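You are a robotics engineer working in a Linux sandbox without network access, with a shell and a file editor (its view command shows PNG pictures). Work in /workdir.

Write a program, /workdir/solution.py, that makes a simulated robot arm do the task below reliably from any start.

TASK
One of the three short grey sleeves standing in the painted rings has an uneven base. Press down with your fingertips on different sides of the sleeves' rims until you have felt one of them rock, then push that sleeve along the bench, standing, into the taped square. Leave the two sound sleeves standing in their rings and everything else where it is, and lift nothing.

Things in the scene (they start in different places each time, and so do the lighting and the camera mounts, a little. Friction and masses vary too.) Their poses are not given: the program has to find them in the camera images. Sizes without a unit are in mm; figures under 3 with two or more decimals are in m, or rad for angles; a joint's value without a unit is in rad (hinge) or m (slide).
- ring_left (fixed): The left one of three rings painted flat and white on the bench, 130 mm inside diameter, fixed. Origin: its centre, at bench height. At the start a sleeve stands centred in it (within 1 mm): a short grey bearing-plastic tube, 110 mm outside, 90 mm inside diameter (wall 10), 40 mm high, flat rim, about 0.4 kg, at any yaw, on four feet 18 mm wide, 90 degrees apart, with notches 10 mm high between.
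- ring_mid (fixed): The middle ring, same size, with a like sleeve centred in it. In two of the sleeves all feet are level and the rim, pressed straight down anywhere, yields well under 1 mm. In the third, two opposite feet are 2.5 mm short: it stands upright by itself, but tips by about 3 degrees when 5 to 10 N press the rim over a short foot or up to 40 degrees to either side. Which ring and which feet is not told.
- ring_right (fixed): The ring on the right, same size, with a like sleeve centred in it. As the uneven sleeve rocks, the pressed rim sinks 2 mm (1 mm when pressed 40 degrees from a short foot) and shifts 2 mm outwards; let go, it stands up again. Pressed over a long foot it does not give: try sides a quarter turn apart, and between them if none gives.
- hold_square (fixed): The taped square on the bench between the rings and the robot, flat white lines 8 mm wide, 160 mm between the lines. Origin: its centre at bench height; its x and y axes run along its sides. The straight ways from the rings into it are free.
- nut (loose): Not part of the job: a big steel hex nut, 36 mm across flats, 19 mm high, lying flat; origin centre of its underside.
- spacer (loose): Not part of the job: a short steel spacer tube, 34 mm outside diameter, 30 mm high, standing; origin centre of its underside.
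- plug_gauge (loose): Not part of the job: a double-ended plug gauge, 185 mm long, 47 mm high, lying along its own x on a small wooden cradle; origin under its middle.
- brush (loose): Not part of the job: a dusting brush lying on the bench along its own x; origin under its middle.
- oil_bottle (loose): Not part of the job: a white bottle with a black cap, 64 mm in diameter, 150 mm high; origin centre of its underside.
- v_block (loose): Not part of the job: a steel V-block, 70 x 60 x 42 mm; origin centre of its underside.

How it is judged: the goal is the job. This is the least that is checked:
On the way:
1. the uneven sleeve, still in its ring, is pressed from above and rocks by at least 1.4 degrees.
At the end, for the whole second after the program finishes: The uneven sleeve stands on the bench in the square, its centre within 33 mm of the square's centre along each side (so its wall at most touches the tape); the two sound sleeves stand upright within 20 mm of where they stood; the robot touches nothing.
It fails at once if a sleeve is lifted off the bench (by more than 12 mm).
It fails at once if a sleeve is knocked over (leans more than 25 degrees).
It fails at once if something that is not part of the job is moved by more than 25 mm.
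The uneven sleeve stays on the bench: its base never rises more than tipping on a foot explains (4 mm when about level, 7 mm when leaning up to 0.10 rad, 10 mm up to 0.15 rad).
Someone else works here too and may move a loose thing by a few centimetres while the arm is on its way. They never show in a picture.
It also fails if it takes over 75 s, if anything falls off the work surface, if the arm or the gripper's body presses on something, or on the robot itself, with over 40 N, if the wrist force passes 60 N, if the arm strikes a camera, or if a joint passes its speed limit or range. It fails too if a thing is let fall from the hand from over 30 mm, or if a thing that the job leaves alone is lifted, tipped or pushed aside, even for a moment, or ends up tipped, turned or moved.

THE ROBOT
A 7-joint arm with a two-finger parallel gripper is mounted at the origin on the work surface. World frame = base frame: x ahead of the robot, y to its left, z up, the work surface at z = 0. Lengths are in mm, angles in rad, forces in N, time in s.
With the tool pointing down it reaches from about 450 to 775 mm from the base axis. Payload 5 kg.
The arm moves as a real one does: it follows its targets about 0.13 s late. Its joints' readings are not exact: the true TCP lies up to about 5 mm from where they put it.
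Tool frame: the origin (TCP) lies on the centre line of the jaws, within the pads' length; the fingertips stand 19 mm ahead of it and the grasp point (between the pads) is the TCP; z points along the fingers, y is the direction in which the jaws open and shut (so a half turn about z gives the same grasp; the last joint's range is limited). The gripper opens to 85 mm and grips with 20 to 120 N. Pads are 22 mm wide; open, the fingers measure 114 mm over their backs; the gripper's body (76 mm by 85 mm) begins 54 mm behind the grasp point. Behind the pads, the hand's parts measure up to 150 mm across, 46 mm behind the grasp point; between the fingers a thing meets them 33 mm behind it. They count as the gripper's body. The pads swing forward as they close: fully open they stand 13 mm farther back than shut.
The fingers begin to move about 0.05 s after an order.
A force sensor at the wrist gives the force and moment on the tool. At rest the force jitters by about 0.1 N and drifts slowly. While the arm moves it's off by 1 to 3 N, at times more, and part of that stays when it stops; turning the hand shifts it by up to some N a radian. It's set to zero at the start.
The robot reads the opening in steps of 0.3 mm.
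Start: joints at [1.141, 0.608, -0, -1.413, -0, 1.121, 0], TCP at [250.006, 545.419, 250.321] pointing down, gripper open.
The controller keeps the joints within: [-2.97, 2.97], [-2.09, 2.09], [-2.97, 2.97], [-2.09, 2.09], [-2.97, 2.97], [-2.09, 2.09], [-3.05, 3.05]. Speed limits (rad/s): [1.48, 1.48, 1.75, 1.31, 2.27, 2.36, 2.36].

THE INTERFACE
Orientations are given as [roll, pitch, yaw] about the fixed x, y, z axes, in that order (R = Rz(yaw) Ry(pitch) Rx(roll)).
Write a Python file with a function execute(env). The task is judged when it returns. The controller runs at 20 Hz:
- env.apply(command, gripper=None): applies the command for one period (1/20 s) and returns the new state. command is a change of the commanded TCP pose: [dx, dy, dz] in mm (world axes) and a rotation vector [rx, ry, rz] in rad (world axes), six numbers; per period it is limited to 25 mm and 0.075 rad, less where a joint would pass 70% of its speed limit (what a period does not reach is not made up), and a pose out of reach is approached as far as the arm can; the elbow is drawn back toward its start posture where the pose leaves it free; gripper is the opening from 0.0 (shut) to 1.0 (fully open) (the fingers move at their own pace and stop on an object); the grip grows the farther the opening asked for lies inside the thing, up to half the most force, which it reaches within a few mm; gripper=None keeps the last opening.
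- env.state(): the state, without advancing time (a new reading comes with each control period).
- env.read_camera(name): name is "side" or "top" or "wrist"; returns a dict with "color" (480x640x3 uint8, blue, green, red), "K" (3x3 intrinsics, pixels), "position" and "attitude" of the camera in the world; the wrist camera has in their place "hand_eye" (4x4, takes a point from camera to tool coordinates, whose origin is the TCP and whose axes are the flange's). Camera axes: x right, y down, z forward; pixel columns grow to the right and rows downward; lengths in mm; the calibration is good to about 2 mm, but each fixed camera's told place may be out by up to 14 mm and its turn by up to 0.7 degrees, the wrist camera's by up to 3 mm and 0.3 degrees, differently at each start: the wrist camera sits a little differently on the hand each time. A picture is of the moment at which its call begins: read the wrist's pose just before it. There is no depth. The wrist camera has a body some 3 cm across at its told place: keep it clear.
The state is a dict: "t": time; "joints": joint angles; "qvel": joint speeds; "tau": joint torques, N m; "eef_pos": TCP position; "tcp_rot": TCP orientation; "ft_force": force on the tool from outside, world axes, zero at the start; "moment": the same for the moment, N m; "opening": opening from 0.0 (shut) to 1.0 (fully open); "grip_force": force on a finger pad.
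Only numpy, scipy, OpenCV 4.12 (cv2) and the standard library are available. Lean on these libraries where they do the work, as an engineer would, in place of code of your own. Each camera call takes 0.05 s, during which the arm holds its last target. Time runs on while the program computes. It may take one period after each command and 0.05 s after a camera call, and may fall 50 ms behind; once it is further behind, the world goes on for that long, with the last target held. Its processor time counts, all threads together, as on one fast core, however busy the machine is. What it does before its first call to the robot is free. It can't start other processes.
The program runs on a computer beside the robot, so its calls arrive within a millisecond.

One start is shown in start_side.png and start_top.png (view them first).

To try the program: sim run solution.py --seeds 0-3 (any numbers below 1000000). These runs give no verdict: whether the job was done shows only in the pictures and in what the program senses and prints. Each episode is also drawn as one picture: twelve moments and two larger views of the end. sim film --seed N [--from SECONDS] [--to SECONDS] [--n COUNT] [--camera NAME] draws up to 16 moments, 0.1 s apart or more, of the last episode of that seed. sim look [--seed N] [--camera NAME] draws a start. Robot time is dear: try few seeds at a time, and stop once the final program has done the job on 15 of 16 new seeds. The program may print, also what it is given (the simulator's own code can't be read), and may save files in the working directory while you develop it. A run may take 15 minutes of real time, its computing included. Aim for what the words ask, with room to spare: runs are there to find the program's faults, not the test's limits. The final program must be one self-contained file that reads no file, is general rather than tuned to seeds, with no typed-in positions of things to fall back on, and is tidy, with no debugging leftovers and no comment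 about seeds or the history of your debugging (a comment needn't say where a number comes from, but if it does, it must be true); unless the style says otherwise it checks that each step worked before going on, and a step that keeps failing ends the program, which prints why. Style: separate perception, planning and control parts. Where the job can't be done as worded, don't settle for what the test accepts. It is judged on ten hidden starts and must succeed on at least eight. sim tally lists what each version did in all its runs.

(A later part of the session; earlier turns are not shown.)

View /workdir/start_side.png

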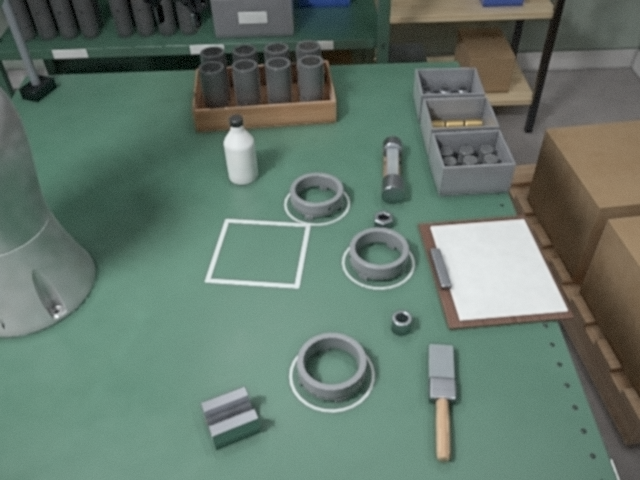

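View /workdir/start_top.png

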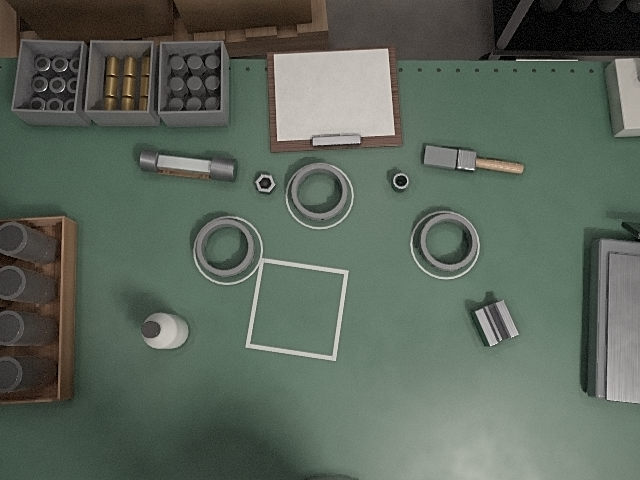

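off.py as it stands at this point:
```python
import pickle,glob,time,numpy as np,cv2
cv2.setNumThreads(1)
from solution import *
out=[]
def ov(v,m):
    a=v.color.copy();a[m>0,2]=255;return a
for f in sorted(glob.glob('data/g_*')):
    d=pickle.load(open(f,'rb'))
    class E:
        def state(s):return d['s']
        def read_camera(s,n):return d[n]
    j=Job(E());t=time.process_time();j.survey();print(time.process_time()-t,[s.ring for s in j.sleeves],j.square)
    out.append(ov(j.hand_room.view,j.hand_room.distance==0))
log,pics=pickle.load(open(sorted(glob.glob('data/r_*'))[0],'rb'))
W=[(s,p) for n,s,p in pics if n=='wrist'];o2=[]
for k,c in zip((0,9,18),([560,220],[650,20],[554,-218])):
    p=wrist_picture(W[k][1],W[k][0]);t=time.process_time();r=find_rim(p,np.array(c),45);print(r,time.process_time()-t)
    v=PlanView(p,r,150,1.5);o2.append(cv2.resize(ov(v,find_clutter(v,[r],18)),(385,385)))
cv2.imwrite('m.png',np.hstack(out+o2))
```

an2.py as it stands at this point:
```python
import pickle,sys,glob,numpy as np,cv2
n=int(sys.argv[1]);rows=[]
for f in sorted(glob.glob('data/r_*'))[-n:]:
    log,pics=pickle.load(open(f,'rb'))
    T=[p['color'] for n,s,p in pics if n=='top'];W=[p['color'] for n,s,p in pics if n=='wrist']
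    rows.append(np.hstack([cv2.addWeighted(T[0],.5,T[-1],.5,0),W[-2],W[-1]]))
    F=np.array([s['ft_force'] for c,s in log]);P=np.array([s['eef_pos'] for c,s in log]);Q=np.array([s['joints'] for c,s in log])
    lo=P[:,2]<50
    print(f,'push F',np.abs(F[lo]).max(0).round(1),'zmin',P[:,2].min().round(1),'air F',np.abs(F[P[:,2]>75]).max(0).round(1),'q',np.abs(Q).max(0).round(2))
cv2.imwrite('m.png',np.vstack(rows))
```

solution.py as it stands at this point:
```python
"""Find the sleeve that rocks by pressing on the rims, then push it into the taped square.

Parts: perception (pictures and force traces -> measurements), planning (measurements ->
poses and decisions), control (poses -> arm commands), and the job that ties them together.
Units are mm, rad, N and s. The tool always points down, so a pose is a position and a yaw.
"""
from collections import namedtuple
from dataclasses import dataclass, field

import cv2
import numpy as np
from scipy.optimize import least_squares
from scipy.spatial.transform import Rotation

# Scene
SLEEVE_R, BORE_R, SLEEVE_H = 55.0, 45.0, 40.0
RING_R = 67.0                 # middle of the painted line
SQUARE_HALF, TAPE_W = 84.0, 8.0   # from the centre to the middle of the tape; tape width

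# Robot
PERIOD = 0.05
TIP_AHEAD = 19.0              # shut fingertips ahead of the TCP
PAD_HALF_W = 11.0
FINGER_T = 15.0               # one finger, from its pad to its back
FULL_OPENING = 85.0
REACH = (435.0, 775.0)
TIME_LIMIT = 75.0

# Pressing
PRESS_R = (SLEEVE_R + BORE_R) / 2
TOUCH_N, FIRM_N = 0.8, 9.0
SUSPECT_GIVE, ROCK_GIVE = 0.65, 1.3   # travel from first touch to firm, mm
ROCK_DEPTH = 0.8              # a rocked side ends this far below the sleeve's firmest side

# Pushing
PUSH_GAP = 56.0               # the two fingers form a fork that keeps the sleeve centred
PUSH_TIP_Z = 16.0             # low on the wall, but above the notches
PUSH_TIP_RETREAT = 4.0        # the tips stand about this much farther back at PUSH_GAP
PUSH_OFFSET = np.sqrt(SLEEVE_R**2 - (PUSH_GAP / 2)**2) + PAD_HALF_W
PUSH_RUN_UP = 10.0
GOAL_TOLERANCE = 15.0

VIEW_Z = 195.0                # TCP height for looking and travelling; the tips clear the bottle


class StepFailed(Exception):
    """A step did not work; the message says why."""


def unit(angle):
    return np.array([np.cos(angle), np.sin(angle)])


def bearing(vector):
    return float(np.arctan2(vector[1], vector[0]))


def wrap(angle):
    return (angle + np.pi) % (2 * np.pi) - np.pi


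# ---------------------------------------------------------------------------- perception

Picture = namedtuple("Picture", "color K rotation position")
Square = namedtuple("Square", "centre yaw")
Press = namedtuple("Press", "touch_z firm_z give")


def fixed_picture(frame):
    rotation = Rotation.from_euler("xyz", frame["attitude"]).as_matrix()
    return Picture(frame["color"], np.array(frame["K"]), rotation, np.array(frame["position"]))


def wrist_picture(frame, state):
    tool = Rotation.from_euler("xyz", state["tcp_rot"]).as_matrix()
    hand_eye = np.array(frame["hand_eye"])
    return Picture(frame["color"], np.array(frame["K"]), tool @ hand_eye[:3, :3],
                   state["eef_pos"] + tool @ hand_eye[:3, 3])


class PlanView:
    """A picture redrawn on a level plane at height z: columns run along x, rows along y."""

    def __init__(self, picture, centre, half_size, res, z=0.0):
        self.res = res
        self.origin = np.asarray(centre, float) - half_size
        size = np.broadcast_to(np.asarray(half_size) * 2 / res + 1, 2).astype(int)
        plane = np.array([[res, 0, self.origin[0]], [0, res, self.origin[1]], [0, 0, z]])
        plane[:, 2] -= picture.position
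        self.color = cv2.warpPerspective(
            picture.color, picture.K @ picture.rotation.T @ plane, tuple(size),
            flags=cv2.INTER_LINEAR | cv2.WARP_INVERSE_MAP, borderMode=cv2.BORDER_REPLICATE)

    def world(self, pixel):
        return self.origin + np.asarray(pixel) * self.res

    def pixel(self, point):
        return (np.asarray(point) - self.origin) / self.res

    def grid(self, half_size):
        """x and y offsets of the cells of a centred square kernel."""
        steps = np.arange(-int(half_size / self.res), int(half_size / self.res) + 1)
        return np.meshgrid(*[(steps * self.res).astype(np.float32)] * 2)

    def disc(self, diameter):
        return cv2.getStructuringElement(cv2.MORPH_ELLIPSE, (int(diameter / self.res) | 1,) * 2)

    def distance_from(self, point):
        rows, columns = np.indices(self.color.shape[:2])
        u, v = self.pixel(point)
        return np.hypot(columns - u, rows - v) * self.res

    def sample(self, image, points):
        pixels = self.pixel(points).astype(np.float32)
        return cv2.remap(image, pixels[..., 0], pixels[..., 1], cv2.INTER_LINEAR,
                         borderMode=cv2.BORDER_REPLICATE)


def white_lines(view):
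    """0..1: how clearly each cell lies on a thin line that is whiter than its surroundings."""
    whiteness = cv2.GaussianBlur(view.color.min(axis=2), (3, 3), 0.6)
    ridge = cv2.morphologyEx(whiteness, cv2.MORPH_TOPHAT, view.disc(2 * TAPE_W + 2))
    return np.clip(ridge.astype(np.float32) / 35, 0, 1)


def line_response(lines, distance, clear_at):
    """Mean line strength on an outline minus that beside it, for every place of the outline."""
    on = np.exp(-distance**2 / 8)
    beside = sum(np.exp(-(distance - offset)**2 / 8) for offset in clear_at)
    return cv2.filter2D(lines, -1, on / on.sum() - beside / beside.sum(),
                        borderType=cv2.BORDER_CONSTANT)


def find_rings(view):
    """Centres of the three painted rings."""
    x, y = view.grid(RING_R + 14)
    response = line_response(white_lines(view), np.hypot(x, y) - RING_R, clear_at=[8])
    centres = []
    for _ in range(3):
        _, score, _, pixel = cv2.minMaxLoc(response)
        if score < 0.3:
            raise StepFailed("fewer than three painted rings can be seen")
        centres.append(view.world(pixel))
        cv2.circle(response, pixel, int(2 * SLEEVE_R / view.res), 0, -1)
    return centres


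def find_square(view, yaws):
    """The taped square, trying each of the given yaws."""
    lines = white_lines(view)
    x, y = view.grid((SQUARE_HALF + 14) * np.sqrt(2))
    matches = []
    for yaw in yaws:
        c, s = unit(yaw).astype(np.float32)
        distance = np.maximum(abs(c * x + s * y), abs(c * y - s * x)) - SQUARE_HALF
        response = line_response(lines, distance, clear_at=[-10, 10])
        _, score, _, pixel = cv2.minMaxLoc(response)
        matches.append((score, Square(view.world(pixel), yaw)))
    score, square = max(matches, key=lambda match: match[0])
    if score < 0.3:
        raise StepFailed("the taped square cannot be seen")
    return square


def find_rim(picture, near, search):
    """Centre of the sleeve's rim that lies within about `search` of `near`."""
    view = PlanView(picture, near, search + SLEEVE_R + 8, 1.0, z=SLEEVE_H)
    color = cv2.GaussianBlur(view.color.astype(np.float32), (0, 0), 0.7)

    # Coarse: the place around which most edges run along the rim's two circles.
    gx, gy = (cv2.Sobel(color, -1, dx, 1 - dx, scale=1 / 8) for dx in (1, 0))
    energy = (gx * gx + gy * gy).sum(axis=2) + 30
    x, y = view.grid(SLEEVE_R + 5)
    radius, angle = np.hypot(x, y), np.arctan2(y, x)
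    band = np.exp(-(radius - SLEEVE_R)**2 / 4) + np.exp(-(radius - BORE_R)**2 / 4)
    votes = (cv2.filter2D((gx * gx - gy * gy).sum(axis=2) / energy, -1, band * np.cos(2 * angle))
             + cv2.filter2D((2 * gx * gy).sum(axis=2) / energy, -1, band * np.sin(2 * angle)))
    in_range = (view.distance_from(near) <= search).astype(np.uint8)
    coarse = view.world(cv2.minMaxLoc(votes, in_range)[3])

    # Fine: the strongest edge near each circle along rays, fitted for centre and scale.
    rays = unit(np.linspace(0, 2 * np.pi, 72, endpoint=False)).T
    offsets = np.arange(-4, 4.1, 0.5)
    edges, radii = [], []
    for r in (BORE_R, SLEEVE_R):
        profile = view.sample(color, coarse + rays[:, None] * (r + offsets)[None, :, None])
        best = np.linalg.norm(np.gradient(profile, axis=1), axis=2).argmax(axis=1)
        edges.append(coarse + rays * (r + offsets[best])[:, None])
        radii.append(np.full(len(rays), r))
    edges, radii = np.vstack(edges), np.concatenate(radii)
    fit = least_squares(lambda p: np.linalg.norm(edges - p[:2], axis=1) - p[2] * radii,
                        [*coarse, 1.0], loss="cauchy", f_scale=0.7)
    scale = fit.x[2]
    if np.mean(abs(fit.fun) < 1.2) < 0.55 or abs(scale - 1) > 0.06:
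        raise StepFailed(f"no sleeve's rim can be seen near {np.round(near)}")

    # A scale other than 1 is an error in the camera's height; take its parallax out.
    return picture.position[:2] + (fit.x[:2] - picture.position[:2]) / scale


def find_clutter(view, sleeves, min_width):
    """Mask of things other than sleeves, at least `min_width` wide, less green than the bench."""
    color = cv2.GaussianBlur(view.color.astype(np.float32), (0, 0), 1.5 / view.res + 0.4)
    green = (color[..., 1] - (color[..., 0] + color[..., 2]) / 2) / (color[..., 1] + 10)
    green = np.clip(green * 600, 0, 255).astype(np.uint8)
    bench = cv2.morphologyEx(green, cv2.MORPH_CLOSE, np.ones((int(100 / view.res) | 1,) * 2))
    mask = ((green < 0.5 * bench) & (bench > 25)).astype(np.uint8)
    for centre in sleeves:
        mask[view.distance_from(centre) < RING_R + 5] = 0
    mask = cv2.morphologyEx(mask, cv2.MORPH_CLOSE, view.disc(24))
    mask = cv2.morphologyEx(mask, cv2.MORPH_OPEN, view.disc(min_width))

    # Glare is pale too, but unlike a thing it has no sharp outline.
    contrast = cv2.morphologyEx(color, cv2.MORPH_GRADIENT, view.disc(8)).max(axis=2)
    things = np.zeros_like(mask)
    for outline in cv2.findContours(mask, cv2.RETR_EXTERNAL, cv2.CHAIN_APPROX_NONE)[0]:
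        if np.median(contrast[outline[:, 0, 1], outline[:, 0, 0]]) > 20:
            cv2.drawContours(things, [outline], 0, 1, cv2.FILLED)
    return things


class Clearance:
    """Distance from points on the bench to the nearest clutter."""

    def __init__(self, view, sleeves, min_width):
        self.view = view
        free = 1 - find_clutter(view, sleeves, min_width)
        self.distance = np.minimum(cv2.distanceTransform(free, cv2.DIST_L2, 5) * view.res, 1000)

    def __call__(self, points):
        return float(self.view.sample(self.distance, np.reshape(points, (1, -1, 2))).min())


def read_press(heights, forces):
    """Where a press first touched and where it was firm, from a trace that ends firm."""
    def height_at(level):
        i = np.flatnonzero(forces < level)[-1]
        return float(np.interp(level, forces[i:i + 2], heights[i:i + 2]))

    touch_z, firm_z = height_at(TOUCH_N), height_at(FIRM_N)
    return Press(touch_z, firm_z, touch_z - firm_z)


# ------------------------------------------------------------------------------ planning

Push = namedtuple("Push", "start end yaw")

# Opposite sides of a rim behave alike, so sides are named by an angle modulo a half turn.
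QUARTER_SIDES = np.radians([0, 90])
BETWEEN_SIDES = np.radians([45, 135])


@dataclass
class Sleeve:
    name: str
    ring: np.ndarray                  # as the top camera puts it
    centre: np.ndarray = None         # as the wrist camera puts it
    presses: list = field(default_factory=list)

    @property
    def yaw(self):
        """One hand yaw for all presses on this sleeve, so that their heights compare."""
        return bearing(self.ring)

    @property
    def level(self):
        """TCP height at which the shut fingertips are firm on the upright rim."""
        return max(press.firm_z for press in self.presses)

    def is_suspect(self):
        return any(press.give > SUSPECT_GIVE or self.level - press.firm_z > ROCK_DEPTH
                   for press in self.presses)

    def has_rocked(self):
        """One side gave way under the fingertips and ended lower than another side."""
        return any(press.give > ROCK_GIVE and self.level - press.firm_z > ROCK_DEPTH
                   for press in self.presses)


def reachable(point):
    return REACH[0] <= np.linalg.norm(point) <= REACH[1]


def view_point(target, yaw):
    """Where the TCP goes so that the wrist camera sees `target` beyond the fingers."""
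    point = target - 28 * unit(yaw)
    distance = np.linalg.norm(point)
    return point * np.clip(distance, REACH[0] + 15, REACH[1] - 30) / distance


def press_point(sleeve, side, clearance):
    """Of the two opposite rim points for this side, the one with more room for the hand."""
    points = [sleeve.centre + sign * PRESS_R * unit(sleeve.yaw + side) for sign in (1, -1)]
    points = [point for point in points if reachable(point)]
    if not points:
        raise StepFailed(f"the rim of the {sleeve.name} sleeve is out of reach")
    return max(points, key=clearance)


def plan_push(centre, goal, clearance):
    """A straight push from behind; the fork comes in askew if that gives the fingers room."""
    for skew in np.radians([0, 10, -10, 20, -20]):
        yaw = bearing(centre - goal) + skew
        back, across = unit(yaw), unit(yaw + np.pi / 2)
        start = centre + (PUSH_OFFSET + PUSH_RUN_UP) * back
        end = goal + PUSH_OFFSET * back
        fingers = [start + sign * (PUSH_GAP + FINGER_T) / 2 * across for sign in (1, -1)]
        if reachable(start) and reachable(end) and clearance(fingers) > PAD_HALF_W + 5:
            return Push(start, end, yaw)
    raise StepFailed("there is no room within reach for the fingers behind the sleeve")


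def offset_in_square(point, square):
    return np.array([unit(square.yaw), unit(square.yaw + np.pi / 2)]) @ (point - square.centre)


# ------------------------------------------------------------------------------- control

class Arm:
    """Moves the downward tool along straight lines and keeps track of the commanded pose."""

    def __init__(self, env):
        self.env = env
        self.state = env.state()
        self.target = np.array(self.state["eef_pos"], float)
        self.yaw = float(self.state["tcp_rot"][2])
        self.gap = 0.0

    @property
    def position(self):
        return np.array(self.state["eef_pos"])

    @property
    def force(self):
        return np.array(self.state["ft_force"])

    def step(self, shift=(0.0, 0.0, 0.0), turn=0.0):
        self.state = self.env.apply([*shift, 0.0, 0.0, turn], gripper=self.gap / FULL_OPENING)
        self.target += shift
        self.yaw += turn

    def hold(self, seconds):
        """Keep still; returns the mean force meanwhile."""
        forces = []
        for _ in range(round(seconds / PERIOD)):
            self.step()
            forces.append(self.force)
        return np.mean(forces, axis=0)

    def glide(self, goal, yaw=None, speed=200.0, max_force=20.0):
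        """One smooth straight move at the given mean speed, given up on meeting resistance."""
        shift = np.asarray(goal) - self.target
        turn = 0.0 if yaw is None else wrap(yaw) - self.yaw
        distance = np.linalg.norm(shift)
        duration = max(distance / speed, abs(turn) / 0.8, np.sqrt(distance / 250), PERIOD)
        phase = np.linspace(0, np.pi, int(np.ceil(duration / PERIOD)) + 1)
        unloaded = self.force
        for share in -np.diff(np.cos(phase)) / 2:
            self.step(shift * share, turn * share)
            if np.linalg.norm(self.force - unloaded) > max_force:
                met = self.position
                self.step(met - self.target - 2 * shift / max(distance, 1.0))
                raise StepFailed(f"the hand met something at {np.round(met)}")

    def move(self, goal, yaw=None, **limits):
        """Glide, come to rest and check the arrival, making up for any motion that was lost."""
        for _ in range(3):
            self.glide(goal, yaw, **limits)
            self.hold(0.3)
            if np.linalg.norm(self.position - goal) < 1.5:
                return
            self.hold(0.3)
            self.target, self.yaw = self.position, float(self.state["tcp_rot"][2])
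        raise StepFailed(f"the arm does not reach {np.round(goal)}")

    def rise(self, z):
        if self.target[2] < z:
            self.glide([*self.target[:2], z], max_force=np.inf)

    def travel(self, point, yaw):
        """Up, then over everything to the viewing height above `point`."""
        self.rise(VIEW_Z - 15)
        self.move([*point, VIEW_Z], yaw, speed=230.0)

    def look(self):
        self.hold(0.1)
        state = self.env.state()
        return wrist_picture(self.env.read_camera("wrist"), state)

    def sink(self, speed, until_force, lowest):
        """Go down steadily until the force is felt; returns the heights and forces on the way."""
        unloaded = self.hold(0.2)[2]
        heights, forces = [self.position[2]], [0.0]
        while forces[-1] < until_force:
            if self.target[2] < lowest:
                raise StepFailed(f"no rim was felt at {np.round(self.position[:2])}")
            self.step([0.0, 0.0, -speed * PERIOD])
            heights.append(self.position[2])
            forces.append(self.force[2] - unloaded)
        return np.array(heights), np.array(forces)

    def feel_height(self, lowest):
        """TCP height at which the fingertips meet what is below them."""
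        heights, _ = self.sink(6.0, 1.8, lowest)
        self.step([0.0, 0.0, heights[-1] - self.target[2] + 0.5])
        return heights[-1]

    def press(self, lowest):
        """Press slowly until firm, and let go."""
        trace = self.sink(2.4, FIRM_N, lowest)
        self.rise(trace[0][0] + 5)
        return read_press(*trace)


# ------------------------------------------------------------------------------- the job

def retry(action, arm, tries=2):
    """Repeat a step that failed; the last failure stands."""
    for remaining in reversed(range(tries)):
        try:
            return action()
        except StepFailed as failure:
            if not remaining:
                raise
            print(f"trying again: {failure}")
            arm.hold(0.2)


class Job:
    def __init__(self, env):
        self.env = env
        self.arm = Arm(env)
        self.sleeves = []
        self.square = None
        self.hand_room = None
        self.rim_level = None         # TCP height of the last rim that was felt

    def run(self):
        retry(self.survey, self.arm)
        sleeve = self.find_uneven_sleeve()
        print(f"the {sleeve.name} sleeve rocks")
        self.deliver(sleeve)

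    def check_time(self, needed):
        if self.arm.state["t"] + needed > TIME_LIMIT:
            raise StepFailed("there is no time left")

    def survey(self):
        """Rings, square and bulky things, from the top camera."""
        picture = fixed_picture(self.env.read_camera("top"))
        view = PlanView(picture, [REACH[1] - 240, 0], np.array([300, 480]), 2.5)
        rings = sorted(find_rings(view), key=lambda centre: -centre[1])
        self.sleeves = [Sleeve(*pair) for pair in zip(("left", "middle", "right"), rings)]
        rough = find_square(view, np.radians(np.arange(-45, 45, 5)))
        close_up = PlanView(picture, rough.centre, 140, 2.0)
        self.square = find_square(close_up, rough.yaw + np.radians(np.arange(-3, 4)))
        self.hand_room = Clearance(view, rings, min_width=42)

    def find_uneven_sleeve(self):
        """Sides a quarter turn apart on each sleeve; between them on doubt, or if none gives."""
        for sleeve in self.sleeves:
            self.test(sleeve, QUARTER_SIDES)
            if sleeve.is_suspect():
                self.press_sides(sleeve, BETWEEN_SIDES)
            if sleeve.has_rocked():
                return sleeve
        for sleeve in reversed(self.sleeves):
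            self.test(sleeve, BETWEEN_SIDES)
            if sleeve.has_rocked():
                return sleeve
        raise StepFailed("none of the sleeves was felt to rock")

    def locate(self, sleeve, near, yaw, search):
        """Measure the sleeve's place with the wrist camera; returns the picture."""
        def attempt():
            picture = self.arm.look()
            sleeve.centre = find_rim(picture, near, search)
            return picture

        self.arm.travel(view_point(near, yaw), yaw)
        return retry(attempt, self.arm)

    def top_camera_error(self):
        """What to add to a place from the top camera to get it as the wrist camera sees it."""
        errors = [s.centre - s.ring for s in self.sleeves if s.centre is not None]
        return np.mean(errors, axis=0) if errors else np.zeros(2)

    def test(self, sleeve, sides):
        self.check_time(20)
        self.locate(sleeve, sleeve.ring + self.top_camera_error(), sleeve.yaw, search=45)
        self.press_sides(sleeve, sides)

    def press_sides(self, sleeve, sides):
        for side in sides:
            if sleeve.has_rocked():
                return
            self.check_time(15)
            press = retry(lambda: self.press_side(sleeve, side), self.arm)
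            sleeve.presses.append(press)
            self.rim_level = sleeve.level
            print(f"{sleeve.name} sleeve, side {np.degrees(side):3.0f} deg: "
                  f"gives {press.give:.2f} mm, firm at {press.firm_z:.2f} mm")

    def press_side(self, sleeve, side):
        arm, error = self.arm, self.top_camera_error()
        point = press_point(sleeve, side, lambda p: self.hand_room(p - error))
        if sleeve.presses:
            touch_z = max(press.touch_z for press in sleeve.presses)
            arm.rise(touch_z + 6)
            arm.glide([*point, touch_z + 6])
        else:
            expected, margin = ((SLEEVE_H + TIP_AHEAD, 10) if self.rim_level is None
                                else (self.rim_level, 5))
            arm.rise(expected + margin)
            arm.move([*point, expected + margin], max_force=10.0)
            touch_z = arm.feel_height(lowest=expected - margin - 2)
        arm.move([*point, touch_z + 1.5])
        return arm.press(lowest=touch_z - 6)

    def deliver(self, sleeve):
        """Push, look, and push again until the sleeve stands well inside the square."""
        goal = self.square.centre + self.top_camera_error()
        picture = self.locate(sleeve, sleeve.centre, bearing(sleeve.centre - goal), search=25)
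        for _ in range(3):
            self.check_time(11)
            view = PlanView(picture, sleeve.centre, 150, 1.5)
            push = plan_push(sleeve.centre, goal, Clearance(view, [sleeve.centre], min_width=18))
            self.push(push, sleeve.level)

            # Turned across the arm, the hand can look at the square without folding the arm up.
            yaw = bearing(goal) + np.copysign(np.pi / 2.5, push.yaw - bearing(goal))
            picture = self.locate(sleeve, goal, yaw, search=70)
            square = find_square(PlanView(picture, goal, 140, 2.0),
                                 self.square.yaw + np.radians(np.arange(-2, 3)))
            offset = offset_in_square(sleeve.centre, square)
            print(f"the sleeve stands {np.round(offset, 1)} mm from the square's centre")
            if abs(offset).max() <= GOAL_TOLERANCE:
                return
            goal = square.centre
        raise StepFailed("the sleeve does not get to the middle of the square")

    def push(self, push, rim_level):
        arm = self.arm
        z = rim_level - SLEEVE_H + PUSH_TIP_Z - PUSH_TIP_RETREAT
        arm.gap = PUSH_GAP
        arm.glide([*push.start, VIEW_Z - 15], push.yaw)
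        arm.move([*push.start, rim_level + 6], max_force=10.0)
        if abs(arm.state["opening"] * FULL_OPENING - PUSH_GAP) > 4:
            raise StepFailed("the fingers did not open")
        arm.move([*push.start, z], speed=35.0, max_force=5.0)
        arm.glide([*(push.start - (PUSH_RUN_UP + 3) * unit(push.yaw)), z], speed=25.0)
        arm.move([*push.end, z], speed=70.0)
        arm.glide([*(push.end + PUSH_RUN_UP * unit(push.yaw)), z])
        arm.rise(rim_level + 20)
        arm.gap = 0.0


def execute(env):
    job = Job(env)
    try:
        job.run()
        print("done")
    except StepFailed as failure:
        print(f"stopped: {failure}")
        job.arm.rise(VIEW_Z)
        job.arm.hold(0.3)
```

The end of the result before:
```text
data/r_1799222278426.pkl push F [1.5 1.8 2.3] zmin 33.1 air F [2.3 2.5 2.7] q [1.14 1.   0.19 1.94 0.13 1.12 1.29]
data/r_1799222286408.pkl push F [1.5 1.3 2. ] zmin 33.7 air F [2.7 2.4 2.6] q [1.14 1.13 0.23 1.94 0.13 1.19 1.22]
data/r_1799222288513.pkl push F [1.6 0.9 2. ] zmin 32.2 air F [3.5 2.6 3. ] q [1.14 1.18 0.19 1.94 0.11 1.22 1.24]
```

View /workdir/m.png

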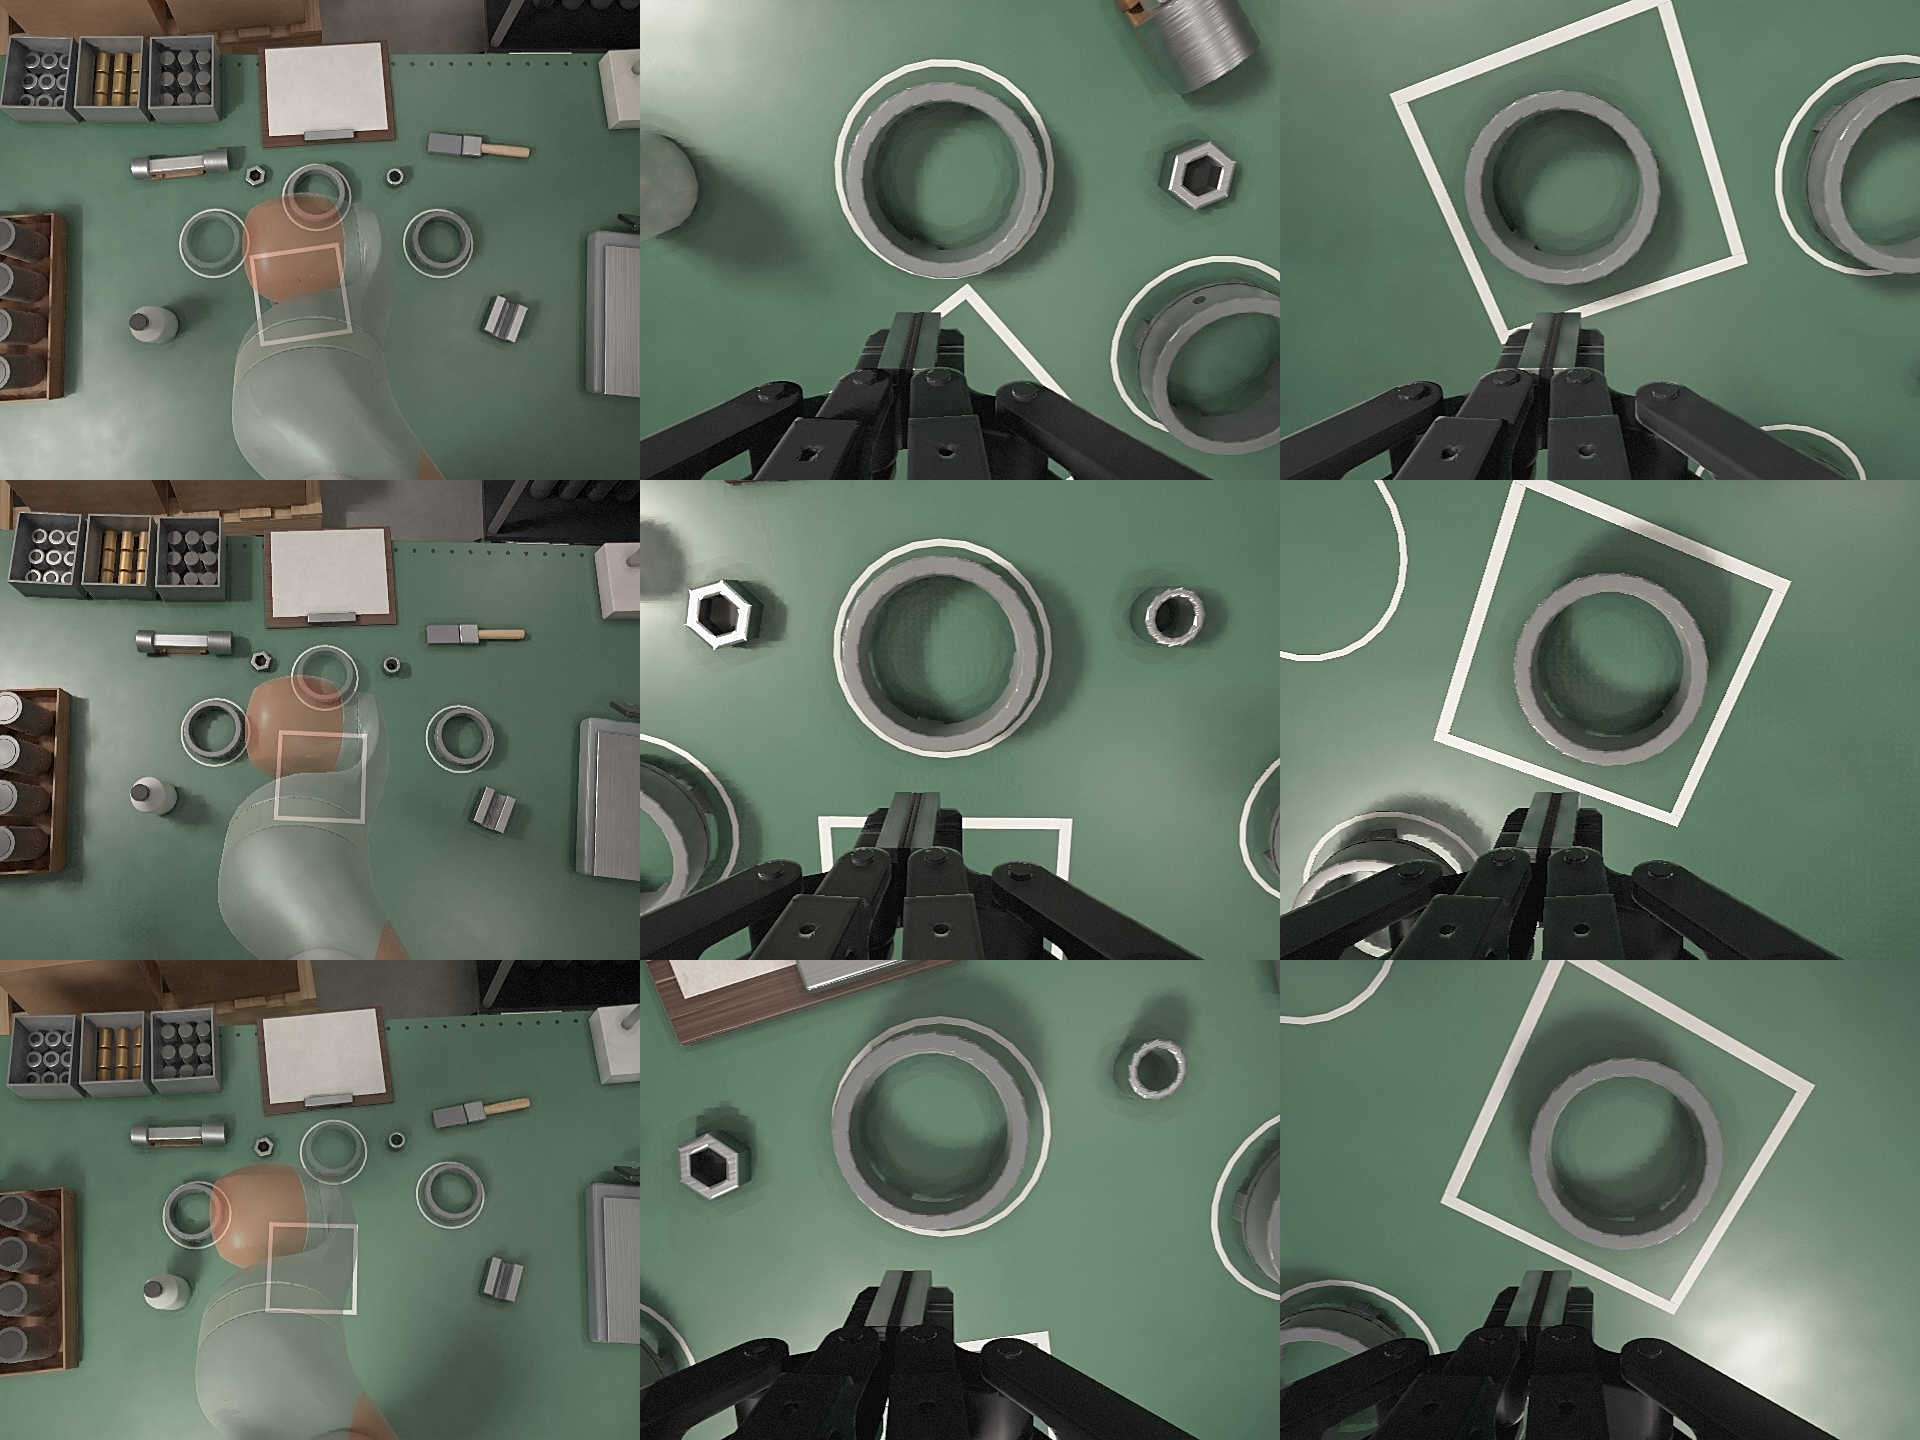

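```bash
cd /workdir; python3 - <<'E'
s=open('solution.py').read()
a=s.index('def find_clutter');b=s.index('    def __call__')
s=s[:a]+'''def off_bench(view, sleeves):
    """Mask of what is much less green than the bench around it, sleeves and rings apart."""
    color = cv2.GaussianBlur(view.color.astype(np.float32), (0, 0), 1.5 / view.res + 0.4)
    green = (color[..., 1] - (color[..., 0] + color[..., 2]) / 2) / (color[..., 1] + 10)
    green = np.clip(green * 600, 0, 255).astype(np.uint8)
    bench = cv2.morphologyEx(green, cv2.MORPH_CLOSE, np.ones((int(100 / view.res) | 1,) * 2))
    mask = ((green < 0.5 * bench) & (bench > 25)).astype(np.uint8)
    for centre in sleeves:
        mask[view.distance_from(centre) < RING_R + 5] = 0
    return mask


def find_bulky_things(view, sleeves):
    """Mask of the things wide enough to be the bottle, which is tall enough to meet the hand."""
    return cv2.morphologyEx(off_bench(view, sleeves), cv2.MORPH_OPEN, view.disc(48))


def find_things_beside(view, sleeve):
    """Mask of anything near the sleeve on which a finger could come down."""
    mask = cv2.morphologyEx(off_bench(view, [sleeve]), cv2.MORPH_CLOSE, view.disc(24))
    mask = cv2.morphologyEx(mask, cv2.MORPH_OPEN, view.disc(18))

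    # Glare is pale too, but unlike a thing it has no sharp outline of its own.
    contrast = cv2.morphologyEx(view.color, cv2.MORPH_GRADIENT, view.disc(8)).max(axis=2)
    own = view.distance_from(sleeve) > RING_R + 10
    own[[0, -1], :] = own[:, [0, -1]] = False
    things = np.zeros_like(mask)
    for outline in cv2.findContours(mask, cv2.RETR_EXTERNAL, cv2.CHAIN_APPROX_NONE)[0]:
        cells = outline[:, 0, 1], outline[:, 0, 0]
        if own[cells].any() and np.median(contrast[cells][own[cells]]) > 30:
            cv2.drawContours(things, [outline], 0, 1, cv2.FILLED)
    return things


class Clearance:
    """Distance from points on the bench to the nearest thing in a mask."""

    def __init__(self, view, mask):
        self.view = view
        self.distance = np.minimum(cv2.distanceTransform(1 - mask, cv2.DIST_L2, 5), 1e4) * view.res

'''+s[b:]
def rep(x,y):
    global s
    assert s.count(x)==1,x
    s=s.replace(x,y)
rep('''def press_point(sleeve, side, clearance):
    """Of the two opposite rim points for this side, the one with more room for the hand."""''',
'''def press_point(sleeve, side, clearance, middle):
    """Of this side's two opposite rim points, the one with more room for the hand.

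    If both have enough, the one nearer `middle`, the open ground between the rings.
    """''')
rep("    return max(points, key=clearance)\n","    return max(points, key=lambda p: (min(clearance(p), HAND_ROOM), -np.linalg.norm(p - middle)))\n")
rep("REACH = (435","HAND_ROOM = 120.0             # the hand's half width, and room for a thing to be moved nearer\nREACH = (435")
rep("Clearance(view, rings, min_width=42)","Clearance(view, find_bulky_things(view, rings))")
rep('''        point = press_point(sleeve, side, lambda p: self.hand_room(p - error))
''','''        middle = np.mean([s.ring for s in self.sleeves], axis=0) + error
        point = press_point(sleeve, side, lambda p: self.hand_room(p - error), middle)
''')
rep("def move(self, goal, yaw=None, **limits)","def move(self, goal, yaw=None, tolerance=1.5, **limits)")
rep("goal) < 1.5:","goal) < tolerance:")
rep('''touch_z + 1.5])
        return arm.press(lowest=touch_z - 6)''','''touch_z + 1.5], tolerance=0.6)
        return arm.press(lowest=touch_z - 5)''')
a=s.index('        for _ in range(3):\n            self.check_time(11)');b=s.index('def execute')
s=s[:a]+'''        for _ in range(3):
            self.check_time(14)
            view = PlanView(picture, sleeve.centre, 150, 1.5)
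            finger_room = Clearance(view, find_things_beside(view, sleeve.centre))
            push = plan_push(sleeve.centre, goal, finger_room)
            try:
                self.push(push, sleeve.level)
            except StepFailed as failure:
                print(f"push interrupted: {failure}")
                near = self.withdraw(push, sleeve.level)
                picture = self.locate(sleeve, near, push.yaw, search=45)
                continue
            near = self.withdraw(push, sleeve.level)

            # Turned across the arm, the hand can look at the square without folding the arm up.
            yaw = bearing(goal) + np.copysign(np.radians(72), push.yaw - bearing(goal))
            picture = self.locate(sleeve, near, yaw, search=70)
            square = find_square(PlanView(picture, goal, 140, 2.0),
                                 self.square.yaw + np.radians(np.arange(-2, 3)))
            offset = offset_in_square(sleeve.centre, square)
            print(f"the sleeve stands {np.round(offset, 1)} mm from the square's centre")
            if abs(offset).max() <= GOAL_TOLERANCE:
                return
            goal = square.centre
        raise StepFailed("the sleeve does not get to the middle of the square")

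    def push(self, push, rim_level):
        """Open the fork, lower it behind the sleeve, close up gently and push."""
        arm = self.arm
        z = rim_level - SLEEVE_H + PUSH_TIP_Z - PUSH_TIP_RETREAT
        arm.gap = PUSH_GAP
        arm.glide([*push.start, VIEW_Z - 15], push.yaw)
        arm.move([*push.start, rim_level + 6], max_force=10.0)
        if abs(arm.state["opening"] * FULL_OPENING - PUSH_GAP) > 4:
            raise StepFailed("the fingers did not open")
        arm.move([*push.start, z], speed=30.0, max_force=6.0)
        arm.glide([*(push.start - (PUSH_RUN_UP + 3) * unit(push.yaw)), z], speed=25.0)
        arm.move([*push.end, z], speed=70.0)

    def withdraw(self, push, rim_level):
        """Back off and lift the fork clear; returns where the sleeve should have been left."""
        arm = self.arm
        left_at = arm.position[:2] - PUSH_OFFSET * unit(push.yaw)
        arm.glide(arm.target + [*(5 * unit(push.yaw)), 0.0])
        arm.rise(rim_level + 20)
        arm.gap = 0.0
        return left_at


'''+s[b:]
rep("speed=200.0, max_force","speed=170.0, max_force")
open('solution.py','w').write(s)
E
cat > off.py <<'E'
import pickle,glob,sys,numpy as np,cv2
from solution import *
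n=int(sys.argv[1]);out=[];o2=[]
def ov(v,m):
    a=v.color.copy();a[m>0,2]=255;return a
for f in sorted(glob.glob('data/r_*'))[-n:]:
    log,pics=pickle.load(open(f,'rb'))
    class E:
        def state(s):return pics[0][1]
        def read_camera(s,n):return pics[0][2]
    j=Job(E());j.survey()
    a=ov(j.hand_room.view,j.hand_room.distance==0)
    for c,s in log:
        if s['eef_pos'][2]<64: cv2.circle(a,tuple(j.hand_room.view.pixel(s['eef_pos'][:2]).astype(int)),2,(0,255,255),-1)
    W=[(s,p) for n,s,p in pics if n=='wrist']
    s,p=W[-2];p=wrist_picture(p,s);near=s['eef_pos'][:2]+28*unit(s['tcp_rot'][2]);r=find_rim(p,near,45)
    v=PlanView(p,r,150,1.5);b=cv2.resize(ov(v,find_things_beside(v,r)),(241,241))
    out.append(np.vstack([a,b]))
    V=np.array([abs(s['qvel'])/[1.48,1.48,1.75,1.31,2.27,2.36,2.36] for c,s in log]);i=V.max(1).argmax();print(f,V[i].round(2),log[i][1]['t'],log[i][0].round(1),log[i][1]['eef_pos'].round())
while len(out)%8 and len(out)>8: out.append(out[0]*0)
cv2.imwrite('m2.png',np.vstack([np.hstack(out[i:i+8]) for i in range(0,len(out),8)]))
E
cat solution.py rec.py > dev.py; sim run dev.py --seeds 3-6; python3 off.py 7; python3 an2.py 4
```

View /workdir/m2.png

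View /workdir/m.png

```text
seed 3: ran (23.47 s, 0.07 s of it while the program computed)
  peaks (forces smoothed over 0.04 s; joint_speed as a share of its limit): {'wrist_N': 13.27, 'joint_speed': 0.42}
  printed:
    left sleeve, side   0 deg: gives 0.19 mm, firm at 61.05 mm
    left sleeve, side  90 deg: gives 2.32 mm, firm at 59.07 mm
    the left sleeve rocks
    the sleeve stands [-1.7  2.8] mm from the square's centre
    done
    data/r_1799222383104.pkl
seed 4: ran (22.57 s, 0.07 s of it while the program computed)
  peaks (forces smoothed over 0.04 s; joint_speed as a share of its limit): {'wrist_N': 10.55, 'joint_speed': 0.58}
  printed:
    left sleeve, side   0 deg: gives 1.93 mm, firm at 59.52 mm
    left sleeve, side  90 deg: gives 0.79 mm, firm at 60.99 mm
    the left sleeve rocks
    the sleeve stands [-1.   2.3] mm from the square's centre
    done
    data/r_1799222382858.pkl
seed 5: ran (31.87 s, 0.07 s of it while the program computed)
  peaks (forces smoothed over 0.04 s; joint_speed as a share of its limit): {'wrist_N': 12.24, 'joint_speed': 0.68}
  printed:
    left sleeve, side   0 deg: gives 0.16 mm, firm at 61.36 mm
    left sleeve, side  90 deg: gives 0.16 mm, firm at 61.68 mm
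    middle sleeve, side   0 deg: gives 1.87 mm, firm at 59.75 mm
    middle sleeve, side  90 deg: gives 1.22 mm, firm at 60.71 mm
    the middle sleeve rocks
    the sleeve stands [2.4 2.3] mm from the square's centre
    done
    data/r_1799222390062.pkl
seed 6: ran (24.27 s, 0.07 s of it while the program computed)
  peaks (forces smoothed over 0.04 s; joint_speed as a share of its limit): {'wrist_N': 12.79, 'joint_speed': 0.44}
  printed:
    left sleeve, side   0 deg: gives 2.34 mm, firm at 58.93 mm
    left sleeve, side  90 deg: gives 0.12 mm, firm at 61.48 mm
    the left sleeve rocks
    the sleeve stands [-2.   0.9] mm from the square's centre
    done
    data/r_1799222383451.pkl
seed 3 drawn, picture: /workdir/pics/film_11_3.png
seed 4 drawn, picture: /workdir/pics/film_11_4.png
seed 5 drawn, picture: /workdir/pics/film_11_5.png
seed 6 drawn, picture: /workdir/pics/film_11_6.png
4 run
data/r_1799222278426.pkl [0.25 0.08 0.13 0.1  0.07 0.   0.52] 11.225 [ 0.3 -6.1  1.3  0.   0.   0.1] [531. 232. 188.]
data/r_1799222286408.pkl [0.01 0.35 0.   0.68 0.   0.15 0.  ] 20.0833 [ 8.9 -0.1 -1.4  0.   0.   0. ] [675.   9. 186.]
data/r_1799222288513.pkl [0.04 0.35 0.01 0.69 0.   0.16 0.03] 23.6333 [ 8.9 -1.4 -1.4  0.   0.   0. ] [691.  -9. 186.]
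data/r_1799222382858.pkl [0.34 0.16 0.11 0.2  0.05 0.01 0.58] 20.5167 [-3.3 -8.2  1.6  0.   0.   0.1] [463.  80. 188.]
data/r_1799222383104.pkl [0.08 0.05 0.15 0.06 0.08 0.01 0.42] 11.3667 [-2.   1.4  1.1  0.   0.   0.1] [520. 185. 188.]
data/r_1799222383451.pkl [0.21 0.25 0.03 0.43 0.   0.08 0.1 ] 12.5167 [ 4.1  9.6 -1.6  0.   0.  -0. ] [552. 247. 187.]
data/r_1799222390062.pkl [0.06 0.35 0.   0.68 0.   0.16 0.02] 20.5667 [ 8.6 -2.5 -1.4  0.   0.  -0. ] [682. -34. 186.]
data/r_1799222382858.pkl push F [2.1 2.  2.5] zmin 33.0 air F [2.  2.8 2.5] q [1.14 1.06 0.18 1.94 0.13 1.12 1.28]
data/r_1799222383104.pkl push F [1.  1.8 2.9] zmin 33.0 air F [1.6 2.3 3.7] q [1.14 0.94 0.2  1.97 0.13 1.12 1.32]
data/r_1799222383451.pkl push F [0.9 1.5 1.6] zmin 33.4 air F [1.7 2.5 2.7] q [1.14 0.99 0.19 1.97 0.13 1.12 1.33]
data/r_1799222390062.pkl push F [2.9 1.4 2.2] zmin 32.7 air F [2.7 2.5 2.9] q [1.14 1.15 0.18 1.94 0.12 1.2  1.24]
```

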